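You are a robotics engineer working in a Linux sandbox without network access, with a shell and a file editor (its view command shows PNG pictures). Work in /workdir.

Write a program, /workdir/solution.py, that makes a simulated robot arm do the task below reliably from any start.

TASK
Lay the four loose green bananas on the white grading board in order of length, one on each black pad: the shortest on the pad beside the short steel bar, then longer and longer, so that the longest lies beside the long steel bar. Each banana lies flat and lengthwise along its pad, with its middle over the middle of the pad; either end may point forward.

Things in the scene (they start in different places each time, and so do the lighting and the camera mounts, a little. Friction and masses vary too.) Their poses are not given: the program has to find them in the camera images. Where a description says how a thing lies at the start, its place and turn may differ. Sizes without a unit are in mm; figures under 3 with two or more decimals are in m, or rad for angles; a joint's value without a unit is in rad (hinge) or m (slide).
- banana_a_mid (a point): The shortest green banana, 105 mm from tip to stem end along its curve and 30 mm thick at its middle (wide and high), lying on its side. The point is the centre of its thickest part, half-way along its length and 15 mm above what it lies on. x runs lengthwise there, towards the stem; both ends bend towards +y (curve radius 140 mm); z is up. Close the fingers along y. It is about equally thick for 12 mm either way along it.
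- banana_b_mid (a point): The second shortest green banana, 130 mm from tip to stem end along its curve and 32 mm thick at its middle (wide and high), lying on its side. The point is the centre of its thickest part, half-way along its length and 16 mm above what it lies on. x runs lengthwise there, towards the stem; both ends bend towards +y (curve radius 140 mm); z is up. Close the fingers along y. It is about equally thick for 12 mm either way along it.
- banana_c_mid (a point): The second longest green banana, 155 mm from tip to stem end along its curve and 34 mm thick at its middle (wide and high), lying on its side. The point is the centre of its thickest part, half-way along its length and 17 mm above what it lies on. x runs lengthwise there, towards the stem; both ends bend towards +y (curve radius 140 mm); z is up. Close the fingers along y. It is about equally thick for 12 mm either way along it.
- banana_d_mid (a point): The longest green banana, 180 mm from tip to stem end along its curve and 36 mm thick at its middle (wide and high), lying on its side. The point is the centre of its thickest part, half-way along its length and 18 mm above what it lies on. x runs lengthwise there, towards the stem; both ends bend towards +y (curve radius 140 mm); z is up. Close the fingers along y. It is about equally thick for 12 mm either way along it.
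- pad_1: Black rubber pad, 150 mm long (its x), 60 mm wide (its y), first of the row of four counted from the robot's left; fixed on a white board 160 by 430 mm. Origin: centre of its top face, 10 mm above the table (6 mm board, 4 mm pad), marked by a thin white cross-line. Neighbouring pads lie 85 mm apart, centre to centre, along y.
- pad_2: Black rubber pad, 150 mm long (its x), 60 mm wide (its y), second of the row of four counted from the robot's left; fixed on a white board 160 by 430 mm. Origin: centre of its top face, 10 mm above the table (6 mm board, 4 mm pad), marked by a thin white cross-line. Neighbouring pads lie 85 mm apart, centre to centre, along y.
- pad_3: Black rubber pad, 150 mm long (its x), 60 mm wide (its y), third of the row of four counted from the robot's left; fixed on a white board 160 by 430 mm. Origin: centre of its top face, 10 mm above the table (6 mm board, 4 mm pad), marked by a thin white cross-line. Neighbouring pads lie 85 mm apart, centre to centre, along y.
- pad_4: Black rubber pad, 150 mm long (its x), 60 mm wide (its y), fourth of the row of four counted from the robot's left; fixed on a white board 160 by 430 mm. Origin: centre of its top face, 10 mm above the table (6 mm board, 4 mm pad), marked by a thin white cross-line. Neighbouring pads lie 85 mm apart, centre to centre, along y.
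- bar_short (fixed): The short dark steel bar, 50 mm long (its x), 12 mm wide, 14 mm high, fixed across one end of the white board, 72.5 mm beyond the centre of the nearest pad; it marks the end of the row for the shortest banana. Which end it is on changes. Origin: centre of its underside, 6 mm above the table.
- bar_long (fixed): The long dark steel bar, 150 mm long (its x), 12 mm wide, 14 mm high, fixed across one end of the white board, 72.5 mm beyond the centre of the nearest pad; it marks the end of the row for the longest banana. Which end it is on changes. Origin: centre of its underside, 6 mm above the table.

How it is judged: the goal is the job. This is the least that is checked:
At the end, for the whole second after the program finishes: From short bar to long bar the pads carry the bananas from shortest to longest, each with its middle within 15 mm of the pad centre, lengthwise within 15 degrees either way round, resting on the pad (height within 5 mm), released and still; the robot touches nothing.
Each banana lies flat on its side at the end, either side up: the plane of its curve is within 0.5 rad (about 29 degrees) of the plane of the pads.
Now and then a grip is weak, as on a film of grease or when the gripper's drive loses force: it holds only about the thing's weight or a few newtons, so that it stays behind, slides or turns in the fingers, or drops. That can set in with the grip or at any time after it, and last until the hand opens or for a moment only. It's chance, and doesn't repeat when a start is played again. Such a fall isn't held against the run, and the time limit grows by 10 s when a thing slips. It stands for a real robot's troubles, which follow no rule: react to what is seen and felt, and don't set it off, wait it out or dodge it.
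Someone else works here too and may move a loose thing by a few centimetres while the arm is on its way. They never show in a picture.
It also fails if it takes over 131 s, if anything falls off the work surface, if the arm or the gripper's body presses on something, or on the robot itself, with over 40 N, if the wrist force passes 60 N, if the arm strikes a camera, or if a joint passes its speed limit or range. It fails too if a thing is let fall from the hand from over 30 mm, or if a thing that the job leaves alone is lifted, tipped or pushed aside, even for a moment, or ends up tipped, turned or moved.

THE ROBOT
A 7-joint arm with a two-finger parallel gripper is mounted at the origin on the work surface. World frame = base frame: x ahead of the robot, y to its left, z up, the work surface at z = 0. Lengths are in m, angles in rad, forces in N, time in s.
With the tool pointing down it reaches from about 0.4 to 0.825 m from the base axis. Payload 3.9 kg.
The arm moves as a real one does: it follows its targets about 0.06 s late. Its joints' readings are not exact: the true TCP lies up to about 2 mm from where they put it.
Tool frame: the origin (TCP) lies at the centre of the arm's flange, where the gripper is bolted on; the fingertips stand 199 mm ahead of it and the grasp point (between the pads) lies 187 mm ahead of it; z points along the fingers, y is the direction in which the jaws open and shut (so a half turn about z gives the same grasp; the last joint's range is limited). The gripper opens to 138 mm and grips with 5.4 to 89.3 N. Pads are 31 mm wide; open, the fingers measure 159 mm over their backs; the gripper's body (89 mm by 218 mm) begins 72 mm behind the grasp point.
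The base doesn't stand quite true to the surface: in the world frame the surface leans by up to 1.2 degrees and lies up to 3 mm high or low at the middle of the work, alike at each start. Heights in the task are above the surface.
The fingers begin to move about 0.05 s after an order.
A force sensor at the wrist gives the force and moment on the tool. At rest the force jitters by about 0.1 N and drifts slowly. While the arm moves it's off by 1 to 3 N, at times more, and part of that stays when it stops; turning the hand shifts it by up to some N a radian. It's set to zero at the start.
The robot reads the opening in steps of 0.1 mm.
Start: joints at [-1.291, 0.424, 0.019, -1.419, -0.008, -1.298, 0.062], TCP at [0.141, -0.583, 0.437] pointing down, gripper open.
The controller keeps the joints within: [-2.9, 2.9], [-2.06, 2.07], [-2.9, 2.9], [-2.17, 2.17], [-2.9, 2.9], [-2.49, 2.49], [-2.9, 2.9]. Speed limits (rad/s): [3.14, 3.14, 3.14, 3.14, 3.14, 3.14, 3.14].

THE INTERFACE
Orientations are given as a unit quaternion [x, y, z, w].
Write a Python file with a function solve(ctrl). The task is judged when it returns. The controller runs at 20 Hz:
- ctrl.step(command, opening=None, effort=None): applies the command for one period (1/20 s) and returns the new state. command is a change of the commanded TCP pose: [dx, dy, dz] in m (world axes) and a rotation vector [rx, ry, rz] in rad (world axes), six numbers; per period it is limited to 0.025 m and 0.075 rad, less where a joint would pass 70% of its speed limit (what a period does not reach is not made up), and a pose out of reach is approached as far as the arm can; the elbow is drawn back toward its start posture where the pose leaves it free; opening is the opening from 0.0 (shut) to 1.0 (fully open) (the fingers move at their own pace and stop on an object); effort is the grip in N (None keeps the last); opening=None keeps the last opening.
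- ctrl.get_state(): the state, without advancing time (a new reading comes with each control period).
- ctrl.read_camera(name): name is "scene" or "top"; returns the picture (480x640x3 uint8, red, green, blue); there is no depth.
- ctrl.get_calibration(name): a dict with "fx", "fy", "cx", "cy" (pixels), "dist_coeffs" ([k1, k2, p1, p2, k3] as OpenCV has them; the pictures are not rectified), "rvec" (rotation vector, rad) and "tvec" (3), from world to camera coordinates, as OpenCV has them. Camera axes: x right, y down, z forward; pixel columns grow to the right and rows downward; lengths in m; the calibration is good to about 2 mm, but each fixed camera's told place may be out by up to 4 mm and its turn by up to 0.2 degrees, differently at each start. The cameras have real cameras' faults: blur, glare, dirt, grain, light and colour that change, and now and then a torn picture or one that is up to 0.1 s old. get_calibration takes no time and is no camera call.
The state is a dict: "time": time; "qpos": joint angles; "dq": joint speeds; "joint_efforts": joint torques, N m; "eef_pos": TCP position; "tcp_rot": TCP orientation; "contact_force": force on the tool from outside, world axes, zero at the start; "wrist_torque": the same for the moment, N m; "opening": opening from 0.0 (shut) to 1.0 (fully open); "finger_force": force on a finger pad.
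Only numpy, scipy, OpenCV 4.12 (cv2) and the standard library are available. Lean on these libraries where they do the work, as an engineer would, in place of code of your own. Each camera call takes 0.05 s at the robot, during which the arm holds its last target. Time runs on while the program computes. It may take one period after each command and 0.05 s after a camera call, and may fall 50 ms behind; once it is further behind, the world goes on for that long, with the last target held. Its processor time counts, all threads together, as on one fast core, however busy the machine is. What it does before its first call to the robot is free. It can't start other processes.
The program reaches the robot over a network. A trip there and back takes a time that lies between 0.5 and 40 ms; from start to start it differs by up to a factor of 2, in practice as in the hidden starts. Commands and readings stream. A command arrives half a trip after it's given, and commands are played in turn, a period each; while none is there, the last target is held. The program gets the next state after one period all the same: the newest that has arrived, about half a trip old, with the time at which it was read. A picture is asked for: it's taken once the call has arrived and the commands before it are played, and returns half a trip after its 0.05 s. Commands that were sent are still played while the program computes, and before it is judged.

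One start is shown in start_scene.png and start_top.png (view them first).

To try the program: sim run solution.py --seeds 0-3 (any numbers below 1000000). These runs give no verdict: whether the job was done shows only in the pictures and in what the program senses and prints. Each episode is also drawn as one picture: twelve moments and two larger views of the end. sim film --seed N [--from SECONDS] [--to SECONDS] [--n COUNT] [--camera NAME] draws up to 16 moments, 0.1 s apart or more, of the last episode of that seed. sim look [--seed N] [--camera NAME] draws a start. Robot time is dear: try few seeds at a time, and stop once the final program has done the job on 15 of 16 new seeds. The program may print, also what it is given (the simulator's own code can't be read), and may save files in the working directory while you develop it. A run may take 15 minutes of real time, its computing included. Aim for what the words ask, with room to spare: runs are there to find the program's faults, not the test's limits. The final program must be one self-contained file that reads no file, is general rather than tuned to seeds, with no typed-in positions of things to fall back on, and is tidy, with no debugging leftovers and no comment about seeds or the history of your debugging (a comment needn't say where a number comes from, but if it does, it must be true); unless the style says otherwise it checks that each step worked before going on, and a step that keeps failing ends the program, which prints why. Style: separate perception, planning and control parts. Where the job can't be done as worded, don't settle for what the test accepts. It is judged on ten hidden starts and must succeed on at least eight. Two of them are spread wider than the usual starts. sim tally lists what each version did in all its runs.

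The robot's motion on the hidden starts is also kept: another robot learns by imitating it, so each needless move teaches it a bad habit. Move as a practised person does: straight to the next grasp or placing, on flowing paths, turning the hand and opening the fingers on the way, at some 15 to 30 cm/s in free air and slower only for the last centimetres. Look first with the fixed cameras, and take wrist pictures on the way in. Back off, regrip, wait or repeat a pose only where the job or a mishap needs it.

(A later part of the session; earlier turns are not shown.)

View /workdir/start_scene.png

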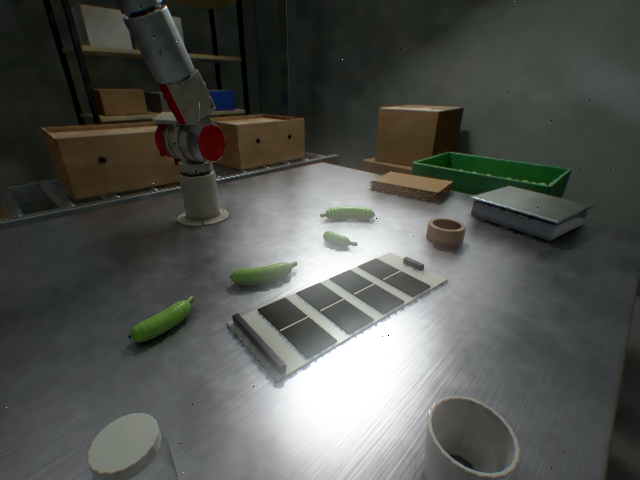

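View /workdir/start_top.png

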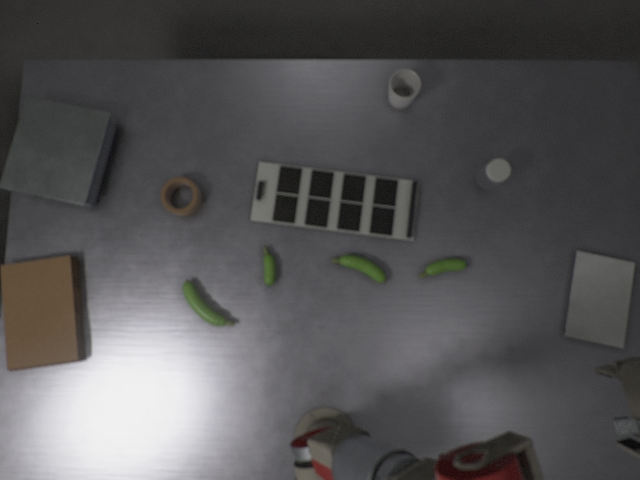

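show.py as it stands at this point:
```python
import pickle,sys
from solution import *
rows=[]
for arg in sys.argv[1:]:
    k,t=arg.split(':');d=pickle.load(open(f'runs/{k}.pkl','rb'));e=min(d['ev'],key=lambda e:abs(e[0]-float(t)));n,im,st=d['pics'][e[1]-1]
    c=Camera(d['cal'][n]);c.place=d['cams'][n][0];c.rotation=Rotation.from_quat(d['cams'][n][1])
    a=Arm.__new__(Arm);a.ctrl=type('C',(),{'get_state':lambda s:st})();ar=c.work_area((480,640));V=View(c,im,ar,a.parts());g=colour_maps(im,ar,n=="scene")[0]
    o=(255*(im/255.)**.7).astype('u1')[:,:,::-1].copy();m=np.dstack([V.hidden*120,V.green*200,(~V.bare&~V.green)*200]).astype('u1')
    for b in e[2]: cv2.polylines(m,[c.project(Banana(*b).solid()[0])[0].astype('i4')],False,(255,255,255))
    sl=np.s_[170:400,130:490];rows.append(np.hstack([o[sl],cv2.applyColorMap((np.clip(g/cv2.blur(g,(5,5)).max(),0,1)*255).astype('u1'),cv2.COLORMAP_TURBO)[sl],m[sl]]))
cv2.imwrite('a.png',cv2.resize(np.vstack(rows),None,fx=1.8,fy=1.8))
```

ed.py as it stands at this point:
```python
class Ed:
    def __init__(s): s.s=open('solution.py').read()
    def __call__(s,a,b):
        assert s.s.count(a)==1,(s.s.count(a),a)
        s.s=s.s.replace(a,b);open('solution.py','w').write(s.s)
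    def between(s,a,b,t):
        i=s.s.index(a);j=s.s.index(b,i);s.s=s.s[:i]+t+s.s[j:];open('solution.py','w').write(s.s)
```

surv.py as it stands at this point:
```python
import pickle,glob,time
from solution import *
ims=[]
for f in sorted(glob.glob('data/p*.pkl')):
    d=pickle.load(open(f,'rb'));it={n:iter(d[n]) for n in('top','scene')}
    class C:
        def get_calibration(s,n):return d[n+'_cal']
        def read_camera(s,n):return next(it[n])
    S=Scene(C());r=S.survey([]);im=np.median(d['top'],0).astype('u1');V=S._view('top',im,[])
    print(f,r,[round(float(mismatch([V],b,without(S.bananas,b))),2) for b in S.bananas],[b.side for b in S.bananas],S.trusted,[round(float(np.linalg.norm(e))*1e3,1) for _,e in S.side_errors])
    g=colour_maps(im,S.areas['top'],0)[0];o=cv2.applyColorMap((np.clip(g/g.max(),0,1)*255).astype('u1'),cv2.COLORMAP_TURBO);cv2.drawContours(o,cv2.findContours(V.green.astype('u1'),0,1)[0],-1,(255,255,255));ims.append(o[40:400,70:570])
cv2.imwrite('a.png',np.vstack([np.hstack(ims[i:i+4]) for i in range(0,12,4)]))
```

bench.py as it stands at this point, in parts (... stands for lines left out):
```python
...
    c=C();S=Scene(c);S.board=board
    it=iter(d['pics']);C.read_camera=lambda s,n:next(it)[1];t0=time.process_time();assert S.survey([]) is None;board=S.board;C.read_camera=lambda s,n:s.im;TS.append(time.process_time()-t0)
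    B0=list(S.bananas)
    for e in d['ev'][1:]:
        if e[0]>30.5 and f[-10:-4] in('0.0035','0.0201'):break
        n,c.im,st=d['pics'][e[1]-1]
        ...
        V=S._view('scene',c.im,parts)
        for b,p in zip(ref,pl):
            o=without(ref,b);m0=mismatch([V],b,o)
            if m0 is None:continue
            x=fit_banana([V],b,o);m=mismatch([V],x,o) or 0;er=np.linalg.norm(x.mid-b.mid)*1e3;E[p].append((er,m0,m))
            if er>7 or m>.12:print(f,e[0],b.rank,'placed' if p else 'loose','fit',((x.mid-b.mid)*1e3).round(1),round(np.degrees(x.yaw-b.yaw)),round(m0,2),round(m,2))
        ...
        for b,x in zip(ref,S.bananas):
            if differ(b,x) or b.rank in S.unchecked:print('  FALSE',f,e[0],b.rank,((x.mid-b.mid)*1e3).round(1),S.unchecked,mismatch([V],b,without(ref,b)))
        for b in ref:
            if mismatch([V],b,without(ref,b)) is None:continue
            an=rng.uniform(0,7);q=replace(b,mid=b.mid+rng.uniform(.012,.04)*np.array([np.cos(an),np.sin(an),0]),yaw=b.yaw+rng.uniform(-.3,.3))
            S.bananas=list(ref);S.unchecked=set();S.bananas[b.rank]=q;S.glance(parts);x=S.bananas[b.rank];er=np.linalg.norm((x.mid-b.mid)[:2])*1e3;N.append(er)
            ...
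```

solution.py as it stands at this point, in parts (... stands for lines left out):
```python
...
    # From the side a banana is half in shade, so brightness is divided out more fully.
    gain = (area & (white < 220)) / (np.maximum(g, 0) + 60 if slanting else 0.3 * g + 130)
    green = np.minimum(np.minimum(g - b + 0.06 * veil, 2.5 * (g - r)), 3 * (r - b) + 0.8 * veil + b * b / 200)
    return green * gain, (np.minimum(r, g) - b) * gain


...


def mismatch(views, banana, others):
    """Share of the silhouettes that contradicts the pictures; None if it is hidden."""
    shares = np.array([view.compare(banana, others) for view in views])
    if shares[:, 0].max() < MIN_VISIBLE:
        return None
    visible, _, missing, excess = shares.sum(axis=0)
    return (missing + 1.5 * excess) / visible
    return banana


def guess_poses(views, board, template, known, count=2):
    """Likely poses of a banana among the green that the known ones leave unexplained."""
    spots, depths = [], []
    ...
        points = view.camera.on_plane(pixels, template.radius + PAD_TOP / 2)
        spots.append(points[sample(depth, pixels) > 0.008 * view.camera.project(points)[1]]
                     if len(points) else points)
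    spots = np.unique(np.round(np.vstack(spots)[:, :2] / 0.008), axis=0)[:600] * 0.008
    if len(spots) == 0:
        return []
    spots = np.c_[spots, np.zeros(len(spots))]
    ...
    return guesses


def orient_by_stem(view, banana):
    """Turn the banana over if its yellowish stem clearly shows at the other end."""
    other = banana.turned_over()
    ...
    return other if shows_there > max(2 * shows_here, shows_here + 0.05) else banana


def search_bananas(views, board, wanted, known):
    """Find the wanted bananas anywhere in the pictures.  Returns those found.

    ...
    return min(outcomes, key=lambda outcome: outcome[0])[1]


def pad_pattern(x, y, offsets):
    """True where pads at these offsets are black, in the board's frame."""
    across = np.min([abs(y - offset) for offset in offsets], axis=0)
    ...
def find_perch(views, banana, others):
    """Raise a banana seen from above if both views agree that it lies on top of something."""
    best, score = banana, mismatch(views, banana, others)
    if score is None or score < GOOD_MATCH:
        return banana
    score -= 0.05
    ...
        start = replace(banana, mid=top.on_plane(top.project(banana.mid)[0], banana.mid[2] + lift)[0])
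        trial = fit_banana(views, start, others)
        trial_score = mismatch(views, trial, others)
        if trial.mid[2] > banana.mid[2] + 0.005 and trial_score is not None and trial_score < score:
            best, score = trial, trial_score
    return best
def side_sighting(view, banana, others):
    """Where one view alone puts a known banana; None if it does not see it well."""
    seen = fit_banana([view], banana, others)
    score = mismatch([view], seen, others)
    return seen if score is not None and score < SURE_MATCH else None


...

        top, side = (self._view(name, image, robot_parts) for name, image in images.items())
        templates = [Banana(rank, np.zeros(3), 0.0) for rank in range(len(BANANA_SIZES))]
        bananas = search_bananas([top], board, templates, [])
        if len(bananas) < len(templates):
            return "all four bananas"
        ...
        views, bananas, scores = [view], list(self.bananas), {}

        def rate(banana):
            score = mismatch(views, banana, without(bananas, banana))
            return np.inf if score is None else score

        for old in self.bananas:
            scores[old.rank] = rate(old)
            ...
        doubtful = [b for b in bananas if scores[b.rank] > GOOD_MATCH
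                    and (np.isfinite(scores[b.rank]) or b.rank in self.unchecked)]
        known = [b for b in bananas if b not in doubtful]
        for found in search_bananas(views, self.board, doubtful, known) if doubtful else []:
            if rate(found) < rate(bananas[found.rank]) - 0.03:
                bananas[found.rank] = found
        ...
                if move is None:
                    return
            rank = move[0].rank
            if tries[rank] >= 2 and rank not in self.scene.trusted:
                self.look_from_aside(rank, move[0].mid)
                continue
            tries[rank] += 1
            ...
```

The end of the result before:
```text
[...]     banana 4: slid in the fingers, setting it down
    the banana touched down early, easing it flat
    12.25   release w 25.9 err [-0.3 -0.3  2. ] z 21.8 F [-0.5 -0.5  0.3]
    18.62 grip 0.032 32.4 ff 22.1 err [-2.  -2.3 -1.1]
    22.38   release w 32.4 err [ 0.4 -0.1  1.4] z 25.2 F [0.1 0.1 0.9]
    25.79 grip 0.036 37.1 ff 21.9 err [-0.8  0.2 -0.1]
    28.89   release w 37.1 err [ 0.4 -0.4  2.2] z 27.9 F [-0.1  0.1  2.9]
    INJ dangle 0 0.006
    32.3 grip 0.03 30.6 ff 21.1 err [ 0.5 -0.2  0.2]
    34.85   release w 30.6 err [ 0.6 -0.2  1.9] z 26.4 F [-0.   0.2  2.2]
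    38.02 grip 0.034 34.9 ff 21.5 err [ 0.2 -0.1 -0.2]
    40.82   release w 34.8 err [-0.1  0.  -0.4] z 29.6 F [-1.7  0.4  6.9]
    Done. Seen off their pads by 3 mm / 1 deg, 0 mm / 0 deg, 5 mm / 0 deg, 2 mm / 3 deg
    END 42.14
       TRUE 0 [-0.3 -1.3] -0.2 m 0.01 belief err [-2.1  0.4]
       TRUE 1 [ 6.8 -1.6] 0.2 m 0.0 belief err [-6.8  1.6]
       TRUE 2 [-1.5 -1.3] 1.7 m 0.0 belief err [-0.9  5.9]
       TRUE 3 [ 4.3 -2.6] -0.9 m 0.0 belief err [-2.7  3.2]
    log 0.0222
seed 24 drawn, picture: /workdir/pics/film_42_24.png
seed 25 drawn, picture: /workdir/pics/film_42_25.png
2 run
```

```bash
cd /workdir; python3 - <<'E'
import pickle
from solution import *
for k,a,b in(('0.0222',37.9,41),('0.0051',16.7,20.1)):
  d=pickle.load(open(f'runs/{k}.pkl','rb'))
  L=[l for l in d['log'] if a<l[2]['time']<b]
  print([round(l[2]['finger_force']) for l in L]);print([round(l[2]['opening']*138,1) for l in L[::4]])
  for l in L[-10:]:s=l[2];print(round(s['time'],2),(l[3]*1e3).round(1),s['contact_force'].round(1),s['wrist_torque'].round(2))
E
python3 show.py 0.0236:29.8 0.0222:42.1 0.0011:34.1; sim film --seed 25 --from 6 --to 13 --n 12
```

View /workdir/a.png

```text
[0, 22, 22, 22, 21, 20, 20, 22, 22, 22, 22, 22, 22, 22, 22, 22, 22, 22, 22, 22, 22, 22, 22, 22, 22, 22, 22, 22, 22, 22, 22, 22, 22, 22, 22, 22, 22, 22, 22, 22, 22, 22, 22, 22, 22, 22, 22, 22, 22, 22, 22, 22, 22, 22, 22, 22, 22, 22, 22, 22, 0, 0]
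[38.6, 34.8, 34.8, 34.8, 34.8, 34.8, 34.8, 34.8, 34.8, 34.8, 34.8, 34.8, 34.8, 34.8, 34.8, 39.2]
40.52 [682.4  -7.4  38. ] [-0.4 -0.4 -1.6] [-0.01 -0.03 -0.  ]
40.57 [682.4  -7.4  35.4] [ 0.2 -0.  -1.7] [ 0.02 -0.03 -0.01]
40.62 [682.4  -7.4  33.1] [-0.1  0.1 -1.9] [ 0.02 -0.02  0.01]
40.67 [682.4  -7.4  31. ] [ 0.   0.1 -1.7] [ 0.02 -0.03  0.  ]
40.72 [682.4  -7.4  29.3] [-1.1  0.1  3.3] [ 0.1  -0.14  0.01]
40.77 [682.4  -7.4  28. ] [-1.   0.4  5. ] [ 0.08 -0.08  0.01]
40.82 [682.4  -7.4  27. ] [-1.7  0.4  6.9] [ 0.08 -0.12 -0.01]
40.87 [682.7  -7.6  30. ] [-0.7  0.6  5.3] [ 0.14 -0.15  0.  ]
40.92 [682.7  -7.6  30. ] [-0.   0.1 -0.5] [ 0.01 -0.05  0.01]
40.97 [682.7  -7.6  30. ] [-0.2  0.7 -1.6] [ 0.05 -0.02 -0.  ]
[22, 22, 22, 22, 17, 15, 22, 22, 22, 22, 22, 22, 22, 22, 22, 22, 22, 22, 22, 22, 22, 22, 22, 22, 22, 22, 22, 22, 22, 22, 22, 22, 22, 22, 22, 22, 22, 22, 22, 22, 22, 22, 22, 22, 22, 22, 22, 22, 22, 22, 22, 22, 22, 22, 22, 22, 22, 22, 22, 22, 22, 22, 22, 22, 22, 22, 0, 0]
[34.8, 34.9, 34.8, 34.8, 34.8, 34.8, 34.8, 34.8, 34.8, 34.8, 34.8, 34.8, 34.8, 34.8, 34.8, 34.8, 34.8]
19.64 [676.9 -25.3  38.3] [-0.3 -0.8 -1.5] [ 0.03 -0.02 -0.01]
19.69 [676.9 -25.3  35.9] [-0.4 -0.7 -1.5] [ 0.03 -0.03  0.  ]
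19.74 [676.9 -25.3  33.7] [-0.4 -0.7 -1.5] [ 0.02 -0.02 -0.01]
19.79 [676.9 -25.3  31.8] [-0.2 -0.8 -1.2] [ 0.03 -0.01 -0.02]
19.84 [676.9 -25.3  30.2] [-1.5 -0.7  3.8] [ 0.01 -0.12 -0.02]
19.89 [676.9 -25.3  28.9] [-1.7 -0.9  5.8] [ 0.02 -0.07 -0.  ]
19.94 [676.9 -25.3  28. ] [-2.6 -0.6  7.2] [0.07 0.01 0.  ]
19.99 [677.1 -23.2  31.2] [-2.7 -0.8  7.5] [0.04 0.07 0.01]
20.04 [677.1 -23.2  31.2] [-0.2 -0.7  0.1] [-0.01 -0.04 -0.01]
20.09 [677.1 -23.2  31.2] [-0.5 -0.3 -1.6] [ 0.07 -0.05 -0.02]
picture: /workdir/pics/part_1_25.png
```

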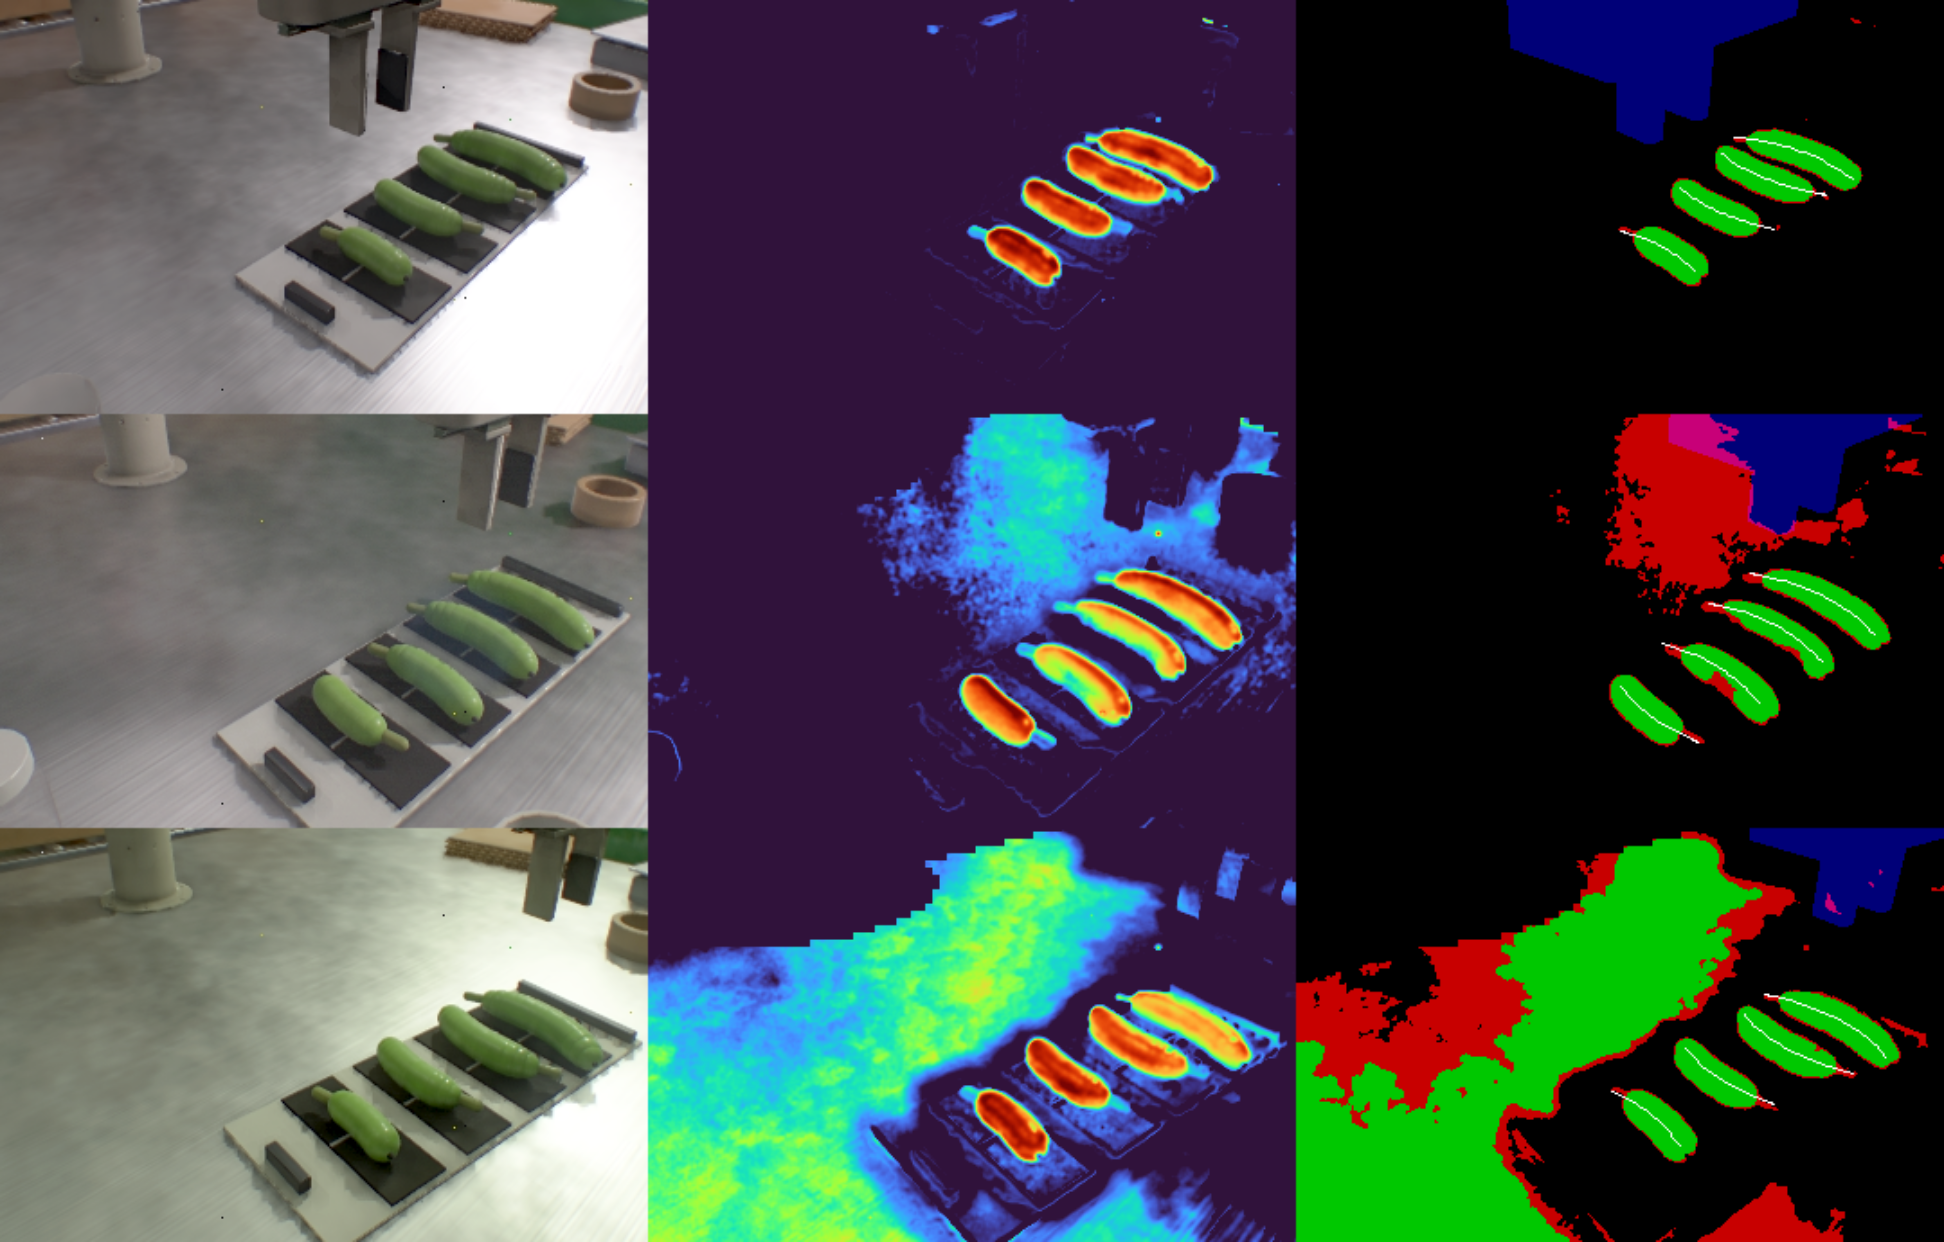

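```bash
cd /workdir; python3 - <<'E'
from ed import Ed
r=Ed()
r("    return green * gain,","    green = np.minimum(green, 4 * (channels[1] - channels[0] / balance[0]))     # bare table has no veil\n    return green * gain,")
r('''    spots = np.unique(np.round(np.vstack(spots)[:, :2] / 0.008), axis=0)[:600] * 0.008
''','''    spots = np.unique(np.round(np.vstack(spots)[:, :2] / 0.008), axis=0) * 0.008
''')
r.between("def guess_poses","def orient_by_stem",'''def guess_poses(view, board, template, known, count=2):
    """Likely poses of a banana among the green that the known ones leave unexplained.

    A slanting view judges distance and direction poorly, so it looks only near the template.
    """
    camera = view.camera
    rows, cols = np.nonzero(view.green)
    pixels = np.c_[cols, rows]
    pixels = pixels[view.gaps(pixels, known) > 0.002]
    if len(pixels) == 0:
        return []
    mask = np.zeros(view.green.shape, np.uint8)
    mask[pixels[:, 1], pixels[:, 0]] = 1
    depth = cv2.distanceTransform(mask, cv2.DIST_L2, 3) - cv2.distanceTransform(1 - mask, cv2.DIST_L2, 3)
    depth[view.hidden] = np.nan

    spots = camera.on_plane(pixels, template.radius + PAD_TOP / 2)
    keep = sample(depth, pixels) > 0.008 * camera.project(spots)[1]
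    if not camera.looks_down:
        keep &= np.linalg.norm(spots - template.mid, axis=1) < 0.12
    if not keep.any():
        return []
    spots = np.unique(np.round(spots[keep] / 0.008), axis=0) * 0.008
    spots[:, 2] = board.height(spots) + template.radius
    yaws = template.yaw + np.pi / 12 * (np.arange(24) if camera.looks_down else np.arange(-5, 6))

    # The centre line should lie deep in the green, and the points past its ends outside it.
    origin = replace(template, mid=np.zeros(3), yaw=0.0, pitch=0.0)
    centres, radii = (part[::4] for part in origin.body)
    ends = origin.spine([-origin.length / 2 - 0.008, origin.length / 2 - STEM_LENGTH + 0.008])
    probes = spots[:, None, None] + np.array([about_z(yaw).apply(np.vstack([centres, ends])) for yaw in yaws])
    pixels, scale = camera.project(probes)
    inside = (sample(depth, pixels, np.nan) / scale).reshape(probes.shape[:3])
    error = np.concatenate([radii - inside[..., :-2], 0.5 * inside[..., -2:] + 0.002], axis=-1)
    cost = np.nan_to_num(np.clip(error, 0, 0.02), nan=0.007).sum(axis=-1)

    guesses = []
    for _ in range(count):
        i, j = np.unravel_index(np.argmin(cost), cost.shape)
        guesses.append(replace(origin, mid=spots[i], yaw=yaws[j]))
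        cost[np.ix_(np.linalg.norm(spots - spots[i], axis=1) < 0.03, abs(wrap(yaws - yaws[j])) < 1.0)] = np.inf
    return guesses


''')
r.between("def search_bananas","def pad_pattern",'''def best_match(view, board, template, known):
    """The best fitting pose of one banana with its mismatch, or None if none is fair."""
    best, score = None, FAIR_MATCH
    for guess in guess_poses(view, board, template, known):
        banana = fit_banana([view], guess, known)
        trial = mismatch([view], banana, known)
        if trial < score:
            best, score = banana, trial
    return best, score


def search_bananas(view, board, wanted, known):
    """Look for the wanted bananas in a view.  Returns those found.

    Each takes its best match in turn, longest first and, if that leaves a doubt,
    shortest first; the better outcome as a whole counts.
    """
    outcomes = []
    for longest_first in (True, False):
        found, scores = [], []
        for template in sorted(wanted, key=lambda b: b.rank, reverse=longest_first):
            best, score = best_match(view, board, template, known + found)
            if score > GOOD_MATCH and not view.camera.looks_down:
                rolled, trial = best_match(view, board, replace(template, side=-template.side), known + found)
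                if trial < score - 0.05:
                    best, score = rolled, trial
            scores.append(score)
            found += [best] if best else []
        outcomes.append((sum(scores), found))
        if len(wanted) == 1 or max(scores) < GOOD_MATCH:
            break
    return min(outcomes, key=lambda outcome: outcome[0])[1]


''')
r("search_bananas([top],","search_bananas(top,")
r("search_bananas(views, self.board","search_bananas(view, self.board")
r("pictures; None if it is hidden.","pictures; infinite if it is hidden.")
r("< MIN_VISIBLE:\n        return None","< MIN_VISIBLE:\n        return np.inf")
r("    if score is None or score < GOOD_MATCH:","    if score < GOOD_MATCH:")
r(" and trial_score is not None and"," and")
r('''    score = mismatch([view], seen, others)
    return seen if score is not None and score < SURE_MATCH else None''','''    return seen if mismatch([view], seen, others) < SURE_MATCH else None''')
r('''            score = mismatch(views, banana, without(bananas, banana))
            return np.inf if score is None else score
''','''            return mismatch(views, banana, without(bananas, banana))
''')
r('''            if tries[rank] >= 2 and rank not in self.scene.trusted:
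''','''            # Before putting right a small error, or after repeated trouble, see it from above.
            borderline = placing_error(self.scene.board, move[0])[0] < 0.018
            if (borderline or tries[rank] >= 2) and rank not in self.scene.trusted:
''')
E
sed -i 's/if m0 is None:continue/if not np.isfinite(m0):continue/; s/if mismatch(\[V\],b,without(ref,b)) is None:continue/if not np.isfinite(mismatch([V],b,without(ref,b))):continue/' bench.py
mkdir -p runs_inj; for k in 0.0051 0.0081 0.0294 0.0011 0.0236 0.0222 0.0335 0.0024; do mv runs/$k.pkl runs_inj/; done; cp runs_inj/0.0011.pkl runs_inj/0.0236.pkl runs/; sed -i "s/    for e in d\['ev'\]\[1:\]:/    for e in d['ev'][1:]:\n        if d['pics'][e[1]-2][0]=='top':continue/; s/if e\[0\]>30.5 and.*//" bench.py; OMP_NUM_THREADS=1 python3 bench.py; python3 surv.py | grep -c None; sed -n '1,/^# Planning/p' solution.py
```

```text
runs/0.0011.pkl 29.08 1 placed fit [-6.6 -5.5  0. ] 0 0.23 0
  FALSE runs/0.0011.pkl 29.08 1 [-6.6 -5.5  0. ] set() 0.2324766355140187
runs/0.0011.pkl 34.14 1 placed fit [-6.7 -5.4  0. ] 0 0.22 0
  FALSE runs/0.0011.pkl 34.14 1 [-6.7 -5.4  0. ] set() 0.22079439252336447
     nudge runs/0.0011.pkl 34.14 2 [ 7. 38.  0.] [ 7. 38.  0.] -5 {2}
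     nudge runs/0.0040.pkl 4.03 1 [ 20. -12.   0.] [ 20. -12.   0.] 11 {1}
     nudge runs/0.0040.pkl 4.03 2 [22.  2.  0.] [-7. 13. -0.] -2 set()
  FALSE runs/0.0040.pkl 21.31 1 [-2.8  5.4  0. ] set() 0.055793991416309016
runs/0.0040.pkl 32.2 2 placed fit [5.8 5.  0. ] 5 0.12 0.01
  FALSE runs/0.0040.pkl 32.2 2 [5.8 5.  0. ] set() 0.12030716723549487
  FALSE runs/0.0040.pkl 32.2 3 [2.2 5.7 0. ] set() 0.1046195652173913
     nudge runs/0.0040.pkl 32.2 2 [12.  7.  0.] [12.  7.  0.] 13 set()
     nudge runs/0.0138.pkl 15.43 2 [-21. -11.   0.] [-21. -11.   0.] -16 set()
runs/0.0141.pkl 28.98 1 placed fit [-6.9  1.4  0. ] -4 0.04 0
runs/0.0147.pkl 10.03 3 loose fit [  9.2 -12.7   0. ] 9 0.12 0.2
     nudge runs/0.0147.pkl 10.03 1 [-23. -18.   0.] [-23. -18.   0.] 4 set()
     nudge runs/0.0147.pkl 10.03 3 [-35.   5.   0.] [-35.   5.   0.] -14 set()
runs/0.0147.pkl 16.18 3 loose fit [ 1.  -1.9  0. ] 1 0.18 0.18
     nudge runs/0.0147.pkl 16.18 3 [-12. -23.   0.] [-12. -23.   0.] 11 {3}
     nudge runs/0.0148.pkl 9.89 2 [-10.  35.   0.] [-10.  35.   0.] -8 set()
  FALSE runs/0.0148.pkl 10.5 1 [-1.2  6.9  0. ] set() 0.07444444444444445
     nudge runs/0.0148.pkl 10.5 2 [14. 32.  0.] [14. 32.  0.] -16 {2}
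  FALSE runs/0.0148.pkl 16.42 1 [-0.9  6.8  0. ] set() 0.07777777777777778
     nudge runs/0.0212.pkl 3.57 0 [-32.  13.   0.] [-32.  13.   0.] -1 set()
runs/0.0212.pkl 10.23 2 loose fit [ 6.4 -4.4  0. ] 11 0.1 0.2
     nudge runs/0.0212.pkl 10.23 2 [23. 27.  0.] [-19. -21.  -0.] 72 set()
  FALSE runs/0.0212.pkl 16.3 3 [-1.7  6.3 -0. ] set() 0.06099397590361447
  FALSE runs/0.0212.pkl 23.07 3 [-1.9  6.4 -0. ] set() 0.0677710843373494
runs/0.0233.pkl 9.91 1 placed fit [-5.2  4.7  0. ] 2 0.04 0.01
runs/0.0233.pkl 10.57 1 placed fit [-5.3  4.6  0. ] 2 0.04 0.01
runs/0.0233.pkl 23.15 3 loose fit [-4.8  6.5  0. ] -2 0.02 0.0
     nudge runs/0.0233.pkl 23.15 2 [-13.  -1.   0.] [-13.  -1.   0.] 11 set()
runs/0.0233.pkl 28.76 3 placed fit [-5.   6.1  0. ] -2 0.14 0.02
  FALSE runs/0.0233.pkl 28.76 3 [-5.   6.1  0. ] set() 0.14182058047493404
     nudge runs/0.0233.pkl 28.76 2 [30.  0.  0.] [-22.  -4.   0.] 15 set()
     nudge runs/0.0233.pkl 28.76 3 [ -6. -18.   0.] [-10.   6.   0.] -3 set()
runs/0.0236.pkl 17.12 3 placed fit [5.5 6.1 0. ] -1 0.07 0.01
  FALSE runs/0.0236.pkl 17.12 3 [ 5.5  6.1 -0. ] set() 0.0655307994757536
runs/0.0236.pkl 24.32 3 placed fit [6.7 4.8 0. ] -1 0.06 0.04
runs/0.0236.pkl 29.79 3 placed fit [7.  4.6 0. ] -1 0.07 0.04
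     nudge runs/0.0238.pkl 10.31 3 [13.  8.  0.] [13.  8.  0.] 12 set()
runs/0.0238.pkl 12.62 2 loose fit [ -6.4 -10.7   0. ] 5 0.47 0.02
  FALSE runs/0.0238.pkl 12.62 1 [5.3 3.3 0. ] set() 0.10828025477707007
  FALSE runs/0.0238.pkl 12.62 2 [ -7.8 -10.3  -0. ] set() 0.4709543568464731
     nudge runs/0.0238.pkl 12.62 2 [20. 24.  0.] [ -8. -10.  -0.] 5 set()
runs/0.0238.pkl 13.18 2 loose fit [-9.5 -5.6  0. ] 1 0.47 0.04
  FALSE runs/0.0238.pkl 13.18 1 [5.3 3.6 0. ] set() 0.10934182590233546
  FALSE runs/0.0238.pkl 13.18 2 [-10.9  -5.1  -0. ] set() 0.4747706422018349
     nudge runs/0.0238.pkl 13.18 2 [-11. -11.   0.] [-11. -11.   0.] 5 set()
runs/0.0261.pkl 21.21 3 placed fit [-5.3  5.3  0. ] -2 0.11 0.02
  FALSE runs/0.0261.pkl 21.21 3 [-5.3  5.3  0. ] set() 0.10540540540540541
runs/0.0261.pkl 26.42 3 placed fit [-5.1  5.4  0. ] -3 0.11 0.02
  FALSE runs/0.0261.pkl 26.42 3 [-5.1  5.4  0. ] set() 0.10540540540540541
0 185 [[1.720e+00 4.360e+00 1.567e+01]
 [1.000e-02 6.000e-02 4.700e-01]
 [0.000e+00 4.000e-02 2.000e-01]]
1 170 [[3.69 6.55 8.62]
 [0.02 0.09 0.23]
 [0.   0.01 0.07]]
nudge 355 [ 2.3  6.5 18.  38.4] time [0.065 0.131 0.199]
survey [0.46 0.29 0.36 0.34 0.29 0.27 0.27 0.4  0.43 0.42 0.38 0.42 0.32 0.28
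 0.33 0.28]
14
"""Lay four green bananas on the pads of the grading board in order of length.

Perception fits models of the board and the bananas to the two fixed cameras,
planning chooses what to move next and how to hold it, and control moves the
arm on smooth arcs with a force guard.  All three work in the table frame: the
robot's base frame, levelled so that z is the height above the work surface.
Lengths are in m, angles in rad, forces in N.
"""
from copy import copy
from dataclasses import dataclass, replace
from functools import cached_property
from itertools import permutations

import cv2
import numpy as np
from scipy.interpolate import CubicHermiteSpline
from scipy.optimize import least_squares
from scipy.spatial.transform import Rotation

cv2.setNumThreads(1)

# Work surface in the base frame, measured by touching it with the fingertips.
TABLE_ORIGIN = np.array([0.0, 0.0, 0.0067])
TABLE_TILT = Rotation.from_euler("y", 0.0154)
WORK_RADII = (0.25, 0.92)       # things are looked for this far from the base

BANANA_SIZES = ((0.105, 0.015), (0.130, 0.016), (0.155, 0.017), (0.180, 0.018))
CURVE_RADIUS = 0.140
STEM_LENGTH = 0.018
STATIONS = np.linspace(-1, 1, 25)       # along the green body, from tip to stem
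TAPER = 1 - 0.25 * abs(STATIONS) ** 3

PAD_OFFSETS = np.array([-1.5, -0.5, 0.5, 1.5]) * 0.085
PAD_HALF = np.array([0.075, 0.030])
PAD_TOP = 0.010
BOARD_HALF = np.array([0.080, 0.215])
BAR_OFFSET = 0.200
BAR_TOP = 0.020

GRASP_DEPTH = 0.187             # flange to grasp point
TIP_DEPTH = 0.012               # grasp point to fingertips
MAX_OPENING = 0.138
FINGER_WIDTH = 0.031
FINGER_THICKNESS = 0.0105
PALM_HALF = (0.0445, 0.109)
PALM_DEPTH = 0.072              # gripper body to grasp point

UP = np.array([0.0, 0.0, 1.0])


class JobFailed(Exception):
    """A step keeps failing, so the job cannot be finished."""


def about_z(angle):
    return Rotation.from_rotvec(angle * UP)


def wrap(angle, period=2 * np.pi):
    return (angle + period / 2) % period - period / 2


def lattice(xs, ys, zs):
    return np.stack(np.meshgrid(xs, ys, zs, indexing="ij"), axis=-1).reshape(-1, 3)


# =============================================================================
# Models
# =============================================================================

@dataclass(frozen=True, eq=False)
class Banana:
    rank: int                   # 0 is the shortest
    mid: np.ndarray
    yaw: float                  # direction of the stem at the middle
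    side: int = 1               # +1 if the ends bend to the left of that
    pitch: float = 0.0

    @property
    def length(self):
        return BANANA_SIZES[self.rank][0]

    @property
    def radius(self):
        return BANANA_SIZES[self.rank][1]

    @property
    def rotation(self):
        return Rotation.from_euler("ZY", [self.yaw, self.pitch])

    def spine(self, arc):
        """Points of the centre line at arc lengths from the middle."""
        angle = np.asarray(arc) / CURVE_RADIUS
        cy, sy = np.cos(self.yaw), np.sin(self.yaw)
        cp, sp = np.cos(self.pitch), np.sin(self.pitch)
        along = np.outer(np.sin(angle), [cy * cp, sy * cp, -sp])
        across = np.outer(1 - np.cos(angle), [-sy, cy, 0.0]) * self.side
        return self.mid + CURVE_RADIUS * (along + across)

    @cached_property
    def body(self):
        """The green part as a chain of spheres: centres and radii."""
        radii = self.radius * TAPER
        half = (self.length - STEM_LENGTH) / 2 - radii[0] - 0.001
        return self.spine(STATIONS * half - STEM_LENGTH / 2), radii

    def stem(self):
        return self.spine(self.length / 2 - STEM_LENGTH * np.array([0.25, 0.5]))

    def solid(self):
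        """Spheres that cover the body and the stem."""
        centres, radii = self.body
        return np.vstack([centres, self.stem()]), np.r_[radii, 0.005, 0.005]

    def turned_over(self):
        """The banana that has the same green body but its stem at the other end."""
        turn = -self.side * STEM_LENGTH / CURVE_RADIUS
        return Banana(self.rank, self.spine([-STEM_LENGTH])[0],
                      wrap(self.yaw + turn + np.pi), -self.side, -self.pitch)


@dataclass(frozen=True, eq=False)
class Board:
    centre: np.ndarray
    yaw: float                  # direction of the pads' length

    def to_table(self, points):
        return self.centre + about_z(self.yaw).apply(points)

    def pad(self, rank):
        """Centre of a pad; the board's y axis points to the long bar."""
        return self.to_table([0.0, PAD_OFFSETS[rank], PAD_TOP])

    def height(self, points, margin=0.0, bars=False):
        """Height of what lies under the points: table, board or bar."""
        x, y, _ = about_z(-self.yaw).apply(np.atleast_2d(points) - self.centre).T
        on_board = (abs(x) < BOARD_HALF[0] + margin) & (abs(y) < BOARD_HALF[1] + margin)
        on_bar = (bars & (abs(abs(y) - BAR_OFFSET) < 0.006 + margin)
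                  & (abs(x) < np.where(y > 0, 0.075, 0.025) + margin))
        return np.where(on_bar, BAR_TOP, on_board * PAD_TOP)

    def rest(self, banana):
        """The banana laid flat on whatever is under its middle."""
        z = self.height(banana.mid)[0] + banana.radius
        return replace(banana, mid=np.r_[banana.mid[:2], z], pitch=0.0)


# =============================================================================
# Perception
# =============================================================================

class Camera:
    """A calibrated camera in the table frame."""

    def __init__(self, calibration):
        c = calibration
        self.matrix = np.array([[c["fx"], 0, c["cx"]], [0, c["fy"], c["cy"]], [0, 0, 1.0]])
        self.distortion = np.asarray(c["dist_coeffs"], float)
        to_camera = Rotation.from_rotvec(np.ravel(c["rvec"]))
        self.rotation = to_camera * TABLE_TILT
        self.place = TABLE_TILT.inv().apply(
            -to_camera.inv().apply(np.ravel(c["tvec"])) - TABLE_ORIGIN)
        self.looks_down = self.rotation.apply(UP)[2] < -0.9

    def nudged(self, change):
        """A copy shifted by change[:3] and turned by change[3:]."""
        other = copy(self)
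        other.place = self.place + change[:3]
        other.rotation = Rotation.from_rotvec(change[3:]) * self.rotation
        return other

    def project(self, points):
        """Pixels of the points, and pixels per metre at each of them."""
        local = self.rotation.apply(np.reshape(points, (-1, 3)) - self.place)
        local[:, 2] = np.maximum(local[:, 2], 0.02)
        pixels = cv2.projectPoints(local, np.zeros(3), np.zeros(3), self.matrix, self.distortion)[0]
        return pixels.reshape(-1, 2), self.matrix[0, 0] / local[:, 2]

    def rays(self, pixels):
        if len(pixels) == 0:
            return np.empty((0, 3))
        flat = cv2.undistortPoints(np.asarray(pixels, float).reshape(-1, 1, 2),
                                   self.matrix, self.distortion).reshape(-1, 2)
        rays = self.rotation.inv().apply(np.c_[flat, np.ones(len(flat))])
        return rays / np.linalg.norm(rays, axis=1, keepdims=True)

    def on_plane(self, pixels, z):
        rays = self.rays(pixels)
        return self.place + rays * ((z - self.place[2]) / np.minimum(rays[:, 2:], -1e-3))

    def rectify(self, image, board, xs, ys, z):
        """The image resampled on an even grid in the board's frame."""
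        turn = (self.rotation * about_z(board.yaw)).as_matrix()
        corner = self.rotation.apply(board.to_table([xs[0], ys[0], z]) - self.place)
        to_camera = np.c_[turn[:, 1] * (ys[1] - ys[0]), turn[:, 0] * (xs[1] - xs[0]), corner]
        maps = cv2.initUndistortRectifyMap(self.matrix, self.distortion, np.linalg.inv(to_camera),
                                           np.eye(3), (len(ys), len(xs)), cv2.CV_32FC1)
        return cv2.remap(image, *maps, cv2.INTER_LINEAR, borderMode=cv2.BORDER_REPLICATE)

    def work_area(self, shape):
        """Mask of the pixels in which a banana within reach can appear."""
        rows, cols = np.mgrid[2:shape[0]:4, 2:shape[1]:4]
        points = self.on_plane(np.c_[cols.ravel(), rows.ravel()], 0.02)
        reach = np.hypot(points[:, 0], points[:, 1])
        inside = (reach > WORK_RADII[0]) & (reach < WORK_RADII[1]) & (points[:, 0] > 0.05)
        return cv2.resize(inside.reshape(rows.shape).astype(np.uint8), shape[1::-1],
                          interpolation=cv2.INTER_NEAREST) > 0


def sample(image, pixels, outside=0):
    """Values of an image at the nearest pixels."""
    col, row = np.round(pixels).astype(int).T
    inside = (col >= 0) & (col < image.shape[1]) & (row >= 0) & (row < image.shape[0])
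    return np.where(inside, image[row * inside, col * inside], outside)


def ray_gaps(place, rays, banana):
    """By how much each ray passes outside the banana's body (negative: through it)."""
    centres, radii = banana.body
    centres = centres - place
    squared = np.sum(centres ** 2, axis=1) - (rays @ centres.T) ** 2
    return np.min(np.sqrt(np.maximum(squared, 0)) - radii, axis=1)


def colour_maps(image, area, slanting):
    """How banana-green and how stem-yellow each pixel is, whatever the light."""
    smooth = cv2.GaussianBlur(image.astype(np.float32), (5, 5), 0.8)
    table = smooth[::6, ::6][area[::6, ::6]] + 1
    balance = np.median(table / table[:, 1:2], axis=0)
    channels = cv2.split(smooth)

    # Glare lays a white veil over its surroundings; the darkest value nearby tells how thick.
    white = np.minimum(np.minimum(channels[0], channels[1]), channels[2])
    veil = 0.0
    if slanting:
        darkest = cv2.blur(cv2.erode(cv2.blur(white, (3, 3)), np.ones((21, 21), np.uint8)), (11, 11))
        veil = np.clip(np.minimum(darkest, 2 * (darkest - 20)), 0, 120)

    r, g, b = ((channel - veil) / gain for channel, gain in zip(channels, balance))
    # From the side a banana is half in shade, so brightness is divided out more fully.
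    gain = (area & (white < 220)) / (np.maximum(g, 0) + 60 if slanting else 0.3 * g + 130)
    green = np.minimum(np.minimum(g - b + 0.06 * veil, 2.5 * (g - r)), 3 * (r - b) + 0.8 * veil + b * b / 200)
    green = np.minimum(green, 4 * (channels[1] - channels[0] / balance[0]))     # bare table has no veil
    return green * gain, (np.minimum(r, g) - b) * gain


class View:
    """One picture, reduced to its banana-green regions and their outlines."""

    def __init__(self, camera, image, area, robot_parts):
        self.camera = camera
        green, self.yellow = colour_maps(image, area, slanting=not camera.looks_down)

        # Edges lie at half the nearby peak.  A slanting view needs stricter settings
        # to leave out the fainter reflections in the table.
        window, share = (9, 0.2) if camera.looks_down else (25, 0.3)
        peaks = cv2.blur(green, (5, 5))
        nearby = cv2.dilate(peaks, np.ones((window, window), np.uint8))
        threshold = np.maximum(0.5 * nearby, max(share * peaks.max(), 0.05))
< truncated lines 323-457 >
...el_index(np.argmin(cost), cost.shape)
        guesses.append(replace(origin, mid=spots[i], yaw=yaws[j]))
        cost[np.ix_(np.linalg.norm(spots - spots[i], axis=1) < 0.03, abs(wrap(yaws - yaws[j])) < 1.0)] = np.inf
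    return guesses


def orient_by_stem(view, banana):
    """Turn the banana over if its yellowish stem clearly shows at the other end."""
    other = banana.turned_over()
    here, there = (view.camera.project(b.stem())[0] for b in (banana, other))
    both = np.vstack([here, there])
    if sample(view.hidden, both, True).any():
        return banana
    shows_here, shows_there = (sample(view.yellow, p).mean() for p in (here, there))
    return other if shows_there > max(2 * shows_here, shows_here + 0.05) else banana


def best_match(view, board, template, known):
    """The best fitting pose of one banana with its mismatch, or None if none is fair."""
    best, score = None, FAIR_MATCH
    for guess in guess_poses(view, board, template, known):
        banana = fit_banana([view], guess, known)
        trial = mismatch([view], banana, known)
        if trial < score:
            best, score = banana, trial
    return best, score


def search_bananas(view, board, wanted, known):
    """Look for the wanted bananas in a view.  Returns those found.

    Each takes its best match in turn, longest first and, if that leaves a doubt,
    shortest first; the better outcome as a whole counts.
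    """
    outcomes = []
    for longest_first in (True, False):
        found, scores = [], []
        for template in sorted(wanted, key=lambda b: b.rank, reverse=longest_first):
            best, score = best_match(view, board, template, known + found)
            if score > GOOD_MATCH and not view.camera.looks_down:
                rolled, trial = best_match(view, board, replace(template, side=-template.side), known + found)
                if trial < score - 0.05:
                    best, score = rolled, trial
            scores.append(score)
            found += [best] if best else []
        outcomes.append((sum(scores), found))
        if len(wanted) == 1 or max(scores) < GOOD_MATCH:
            break
    return min(outcomes, key=lambda outcome: outcome[0])[1]


def pad_pattern(x, y, offsets):
    """True where pads at these offsets are black, in the board's frame."""
    across = np.min([abs(y - offset) for offset in offsets], axis=0)
    return (abs(x) < PAD_HALF[0]) & (abs(x) > 0.0015) & (across < PAD_HALF[1])


def search_board(camera, brightness):
    """Rough pose of the row of pads, by correlation at every turn."""
    cell = 0.005
    xs, ys = np.arange(0.25, 1.0, cell), np.arange(-0.65, 0.65, cell)
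    plan = camera.rectify(brightness, Board(np.zeros(3), 0.0), xs, ys, PAD_TOP)
    u, v = np.mgrid[-40:41, -40:41] * cell
    best = (-np.inf, None)
    for yaw in np.radians(np.arange(-90, 90, 5)):
        x, y = u * np.cos(yaw) + v * np.sin(yaw), v * np.cos(yaw) - u * np.sin(yaw)
        black = pad_pattern(x, y, PAD_OFFSETS)
        white = ~black & (abs(x) < PAD_HALF[0]) & (abs(y) < 0.180)
        score = cv2.filter2D(plan, -1, (white / white.sum() - black / black.sum()).astype(np.float32))
        i, j = np.unravel_index(np.argmax(score), score.shape)
        if score[i, j] > best[0]:
            best = (score[i, j], Board(np.array([xs[i], ys[j], 0.0]), yaw))
    return best[1]


def measure_pads(camera, brightness, board):
    """Centres of the four pads as this camera sees them, and the worst correlation."""
    cell, slack = 0.001, 24
    z = PAD_TOP - 0.002         # the dark patch includes the pad's sides
    x, y = np.mgrid[-78:79, -41:42] * cell
    template = cv2.GaussianBlur(1 - pad_pattern(x, y, [0.0]).astype(np.float32), (0, 0), 2)
    xs, ys = (np.arange(-(n // 2) - slack, n // 2 + slack + 1) * cell for n in template.shape)
    centres, worst = [], 1.0
    for offset in PAD_OFFSETS:
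        patch = camera.rectify(brightness, board, xs, ys + offset, z)
        score = cv2.matchTemplate(np.exp(patch), template, cv2.TM_CCOEFF_NORMED)
        _, peak, _, (j, i) = cv2.minMaxLoc(score)
        centres.append(board.to_table([(i - slack) * cell, offset + (j - slack) * cell, z]))
        worst = min(worst, peak)
    return np.array(centres), worst


def board_through(pads):
    row = PAD_OFFSETS @ pads
    return Board(np.r_[pads[:, :2].mean(axis=0), 0.0], np.arctan2(-row[0], row[1]))


def face_long_bar(cameras, brightness, board):
    """Turn the board's frame so that y points to the long bar, the one that reaches the corners."""
    xs = np.arange(-0.066, 0.067, 0.002)
    ys = np.arange(BAR_OFFSET - 0.028, BAR_OFFSET + 0.003, 0.002)

    def contrast(name, sign):
        strip = cameras[name].rectify(brightness[name], board, xs, sign * ys, BAR_TOP - 0.007)
        return np.median(strip[abs(xs) > 0.042], axis=0).std()

    left, right = (sum(contrast(name, sign) for name in cameras) for sign in (1, -1))
    if max(left, right) < 1.5 * min(left, right):
        return None
    return board if left > right else replace(board, yaw=board.yaw + np.pi)


def align_cameras(cameras, sightings, spreads):
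    """Shift the cameras, within their stated errors, until they agree on common points.

    sightings gives each camera's estimate of the same points, whose heights are known.
    """
    names = list(cameras)
    pixels = {name: cameras[name].project(sightings[name])[0] for name in names}
    heights = sightings[names[0]][:, 2:]
    error = np.repeat([0.0023, 0.002], 3)

    def adjusted(p):
        return {name: cameras[name].nudged(change * error) for name, change in zip(names, p.reshape(2, 6))}

    def residuals(p):
        a, b = (camera.on_plane(pixels[name], heights) for name, camera in adjusted(p).items())
        return np.r_[((a - b)[:, :2] / spreads[:, None]).ravel(), p]

    return adjusted(least_squares(residuals, np.zeros(12), loss="soft_l1", f_scale=2.0, ftol=1e-3).x)


def find_perch(views, banana, others):
    """Raise a banana seen from above if both views agree that it lies on top of something."""
    best, score = banana, mismatch(views, banana, others)
    if score < GOOD_MATCH:
        return banana
    score -= 0.05
    top = views[0].camera
    for lift in (0.0, 0.015, 0.030):
        start = replace(banana, mid=top.on_plane(top.project(banana.mid)[0], banana.mid[2] + lift)[0])
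        trial = fit_banana(views, start, others)
        trial_score = mismatch(views, trial, others)
        if trial.mid[2] > banana.mid[2] + 0.005 and trial_score < score:
            best, score = trial, trial_score
    return best


def side_sighting(view, banana, others):
    """Where one view alone puts a known banana; None if it does not see it well."""
    seen = fit_banana([view], banana, others)
    return seen if mismatch([view], seen, others) < SURE_MATCH else None


def differ(a, b):
    return np.linalg.norm(a.mid - b.mid) > 0.006 or abs(wrap(a.yaw - b.yaw)) > 0.12 or a.side != b.side


def without(bananas, banana):
    return [b for b in bananas if b.rank != banana.rank]


class Scene:
    """What is known of the board and the bananas, kept up to date from the cameras."""

    def __init__(self, ctrl):
        self.ctrl = ctrl
        self.cameras = {name: Camera(ctrl.get_calibration(name)) for name in ("top", "scene")}
        self.areas = {name: camera.work_area((480, 640)) for name, camera in self.cameras.items()}
        self.board = None
        self.bananas = []
        self.unchecked = set()      # ranks whose pose is assumed or in doubt
        self.trusted = set()        # ranks seen from above whose poor side view is no cause for doubt
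        self.side_errors = []       # (place, by how much the side camera misjudges a banana there)

    def _view(self, name, image, robot_parts):
        return View(self.cameras[name], image, self.areas[name], robot_parts)

    def survey(self, robot_parts):
        """Find everything at the start.  Returns what is missing, or None."""
        images = {}
        for name in self.cameras:
            a, b, c = (self.ctrl.read_camera(name) for _ in range(3))
            images[name] = np.maximum(np.minimum(a, b), np.minimum(np.maximum(a, b), c))    # median
        brightness = {name: np.log(cv2.cvtColor(image, cv2.COLOR_RGB2GRAY) + np.float32(10))
                      for name, image in images.items()}

        board = search_board(self.cameras["top"], brightness["top"])
        board = board_through(measure_pads(self.cameras["top"], brightness["top"], board)[0])
        points = {}
        for name, camera in self.cameras.items():
            points[name], correlation = measure_pads(camera, brightness[name], board)
            if correlation < 0.6 and name == "top":
                return "the pads"

        top, side = (self._view(name, image, robot_parts) for name, image in images.items())
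        templates = [Banana(rank, np.zeros(3), 0.0) for rank in range(len(BANANA_SIZES))]
        bananas = search_bananas(top, board, templates, [])
        if len(bananas) < len(templates):
            return "all four bananas"
        bananas = sorted((orient_by_stem(top, b) for b in bananas), key=lambda b: b.rank)

        # Bring the two cameras into agreement on the pads and the bananas.
        spreads = [0.001] * len(PAD_OFFSETS)
        for banana in bananas:
            seen = side_sighting(side, banana, without(bananas, banana))
            if seen is None:
                self.trusted.add(banana.rank)
            else:
                points["top"] = np.vstack([points["top"], banana.mid])
                points["scene"] = np.vstack([points["scene"], seen.mid])
                spreads.append(0.002)
        cameras = align_cameras(self.cameras, points, np.array(spreads))

        top_points, side_points = (cameras[name].on_plane(self.cameras[name].project(spots)[0], spots[:, 2:])
                                   for name, spots in points.items())
        pads = len(PAD_OFFSETS)
        board = face_long_bar(cameras, brightness, board_through(top_points[:pads]))
        if board is None:
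            return "the long bar"
        self.cameras, self.board = cameras, board
        self.bananas = [board.rest(replace(b, mid=cameras["top"].on_plane(top.camera.project(b.mid)[0], b.mid[2])[0]))
                        for b in bananas]
        self.side_errors = list(zip(top_points[pads:], (side_points - top_points)[pads:]))
        return None

    def assume(self, banana):
        self.bananas[banana.rank] = banana
        self.unchecked.add(banana.rank)
        self.trusted.discard(banana.rank)

    def glance(self, robot_parts):
        """Check the bananas with the side camera, which sees under the hand.

        A picture that shows a change is taken again, in case it was torn.  A change
        that is not seen well is not believed, but leaves the banana unchecked.
        """
        for _ in range(2):
            view = self._view("scene", self.ctrl.read_camera("scene"), robot_parts)
            matches = [(self._unbias(new), score) for new, score in self._match(view)]
            if not any(differ(new, self.bananas[new.rank]) or (score > FAIR_MATCH and new.rank not in self.trusted)
                       for new, score in matches):
                break
        for new, score in matches:
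            if score < (SURE_MATCH if differ(new, self.bananas[new.rank]) else FAIR_MATCH):
                self.bananas[new.rank] = new
                self.unchecked.discard(new.rank)
            elif new.rank not in self.trusted:
                self.unchecked.add(new.rank)

    def _unbias(self, banana):
        """Correct a new sighting by the side camera with the error it has shown near that place."""
        if banana is not self.bananas[banana.rank]:
            for place, error in reversed(self.side_errors):
                if np.linalg.norm(banana.mid - place) < 0.045:
                    return replace(banana, mid=banana.mid - error)
        return banana

    def inspect(self, robot_parts):
        """Check the bananas from above, and for their heights with both cameras."""
        views = [self._view(name, self.ctrl.read_camera(name), robot_parts) for name in self.cameras]
        for rank in self.unchecked:
            self.bananas[rank] = self.board.rest(self.bananas[rank])
        changed = []
        for new, score in self._match(views[0]):
            if score > FAIR_MATCH:
                continue
            old = self.bananas[new.rank]
            if new is not old or new.rank in self.unchecked:
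                changed.append(new.rank)
            if abs(wrap(new.yaw - old.yaw)) > np.pi / 2:
                new = new.turned_over()     # rolling over is likelier than spinning round
            self.bananas[new.rank] = orient_by_stem(views[0], new)
            self.unchecked.discard(new.rank)
            self.trusted.add(new.rank)
        for rank in changed:
            banana = self.bananas[rank]
            others = without(self.bananas, banana)
            banana = self.bananas[rank] = find_perch(views, banana, others)
            seen = side_sighting(views[1], banana, others)
            if seen:
                self.side_errors.append((banana.mid, seen.mid - banana.mid))

    def _match(self, view):
        """The best pose and its mismatch for each banana that the view should show."""
        views, bananas, scores = [view], list(self.bananas), {}

        def rate(banana):
            return mismatch(views, banana, without(bananas, banana))

        for old in self.bananas:
            scores[old.rank] = rate(old)
            if np.isfinite(scores[old.rank]) and (scores[old.rank] > 0.04 or old.rank in self.unchecked):
                bananas[old.rank] = fit_banana(views, old, without(bananas, old))
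                scores[old.rank] = rate(bananas[old.rank])

        doubtful = [b for b in bananas if scores[b.rank] > GOOD_MATCH
                    and (np.isfinite(scores[b.rank]) or b.rank in self.unchecked)]
        known = [b for b in bananas if b not in doubtful]
        for found in search_bananas(view, self.board, doubtful, known) if doubtful else []:
            if rate(found) < rate(bananas[found.rank]) - 0.03:
                bananas[found.rank] = found

        # Glare and dirt take green away, so a move counts only if it explains fresh green.
        matches = []
        for old, new in zip(self.bananas, bananas):
            match = (old, scores[old.rank] if new is old else rate(old))
            if new is not old:
                score, fresh = rate(new), view.compare(new, without(bananas, old) + [old])[1]
                if (score < match[1] - 0.04 and fresh > 0.02) or (old.rank in self.unchecked and not differ(new, old)):
                    match = (self.board.rest(new) if differ(new, old) else new, score)
            matches.append(match)
        return [match for match in matches if np.isfinite(match[1])]


# =============================================================================
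# Planning
```

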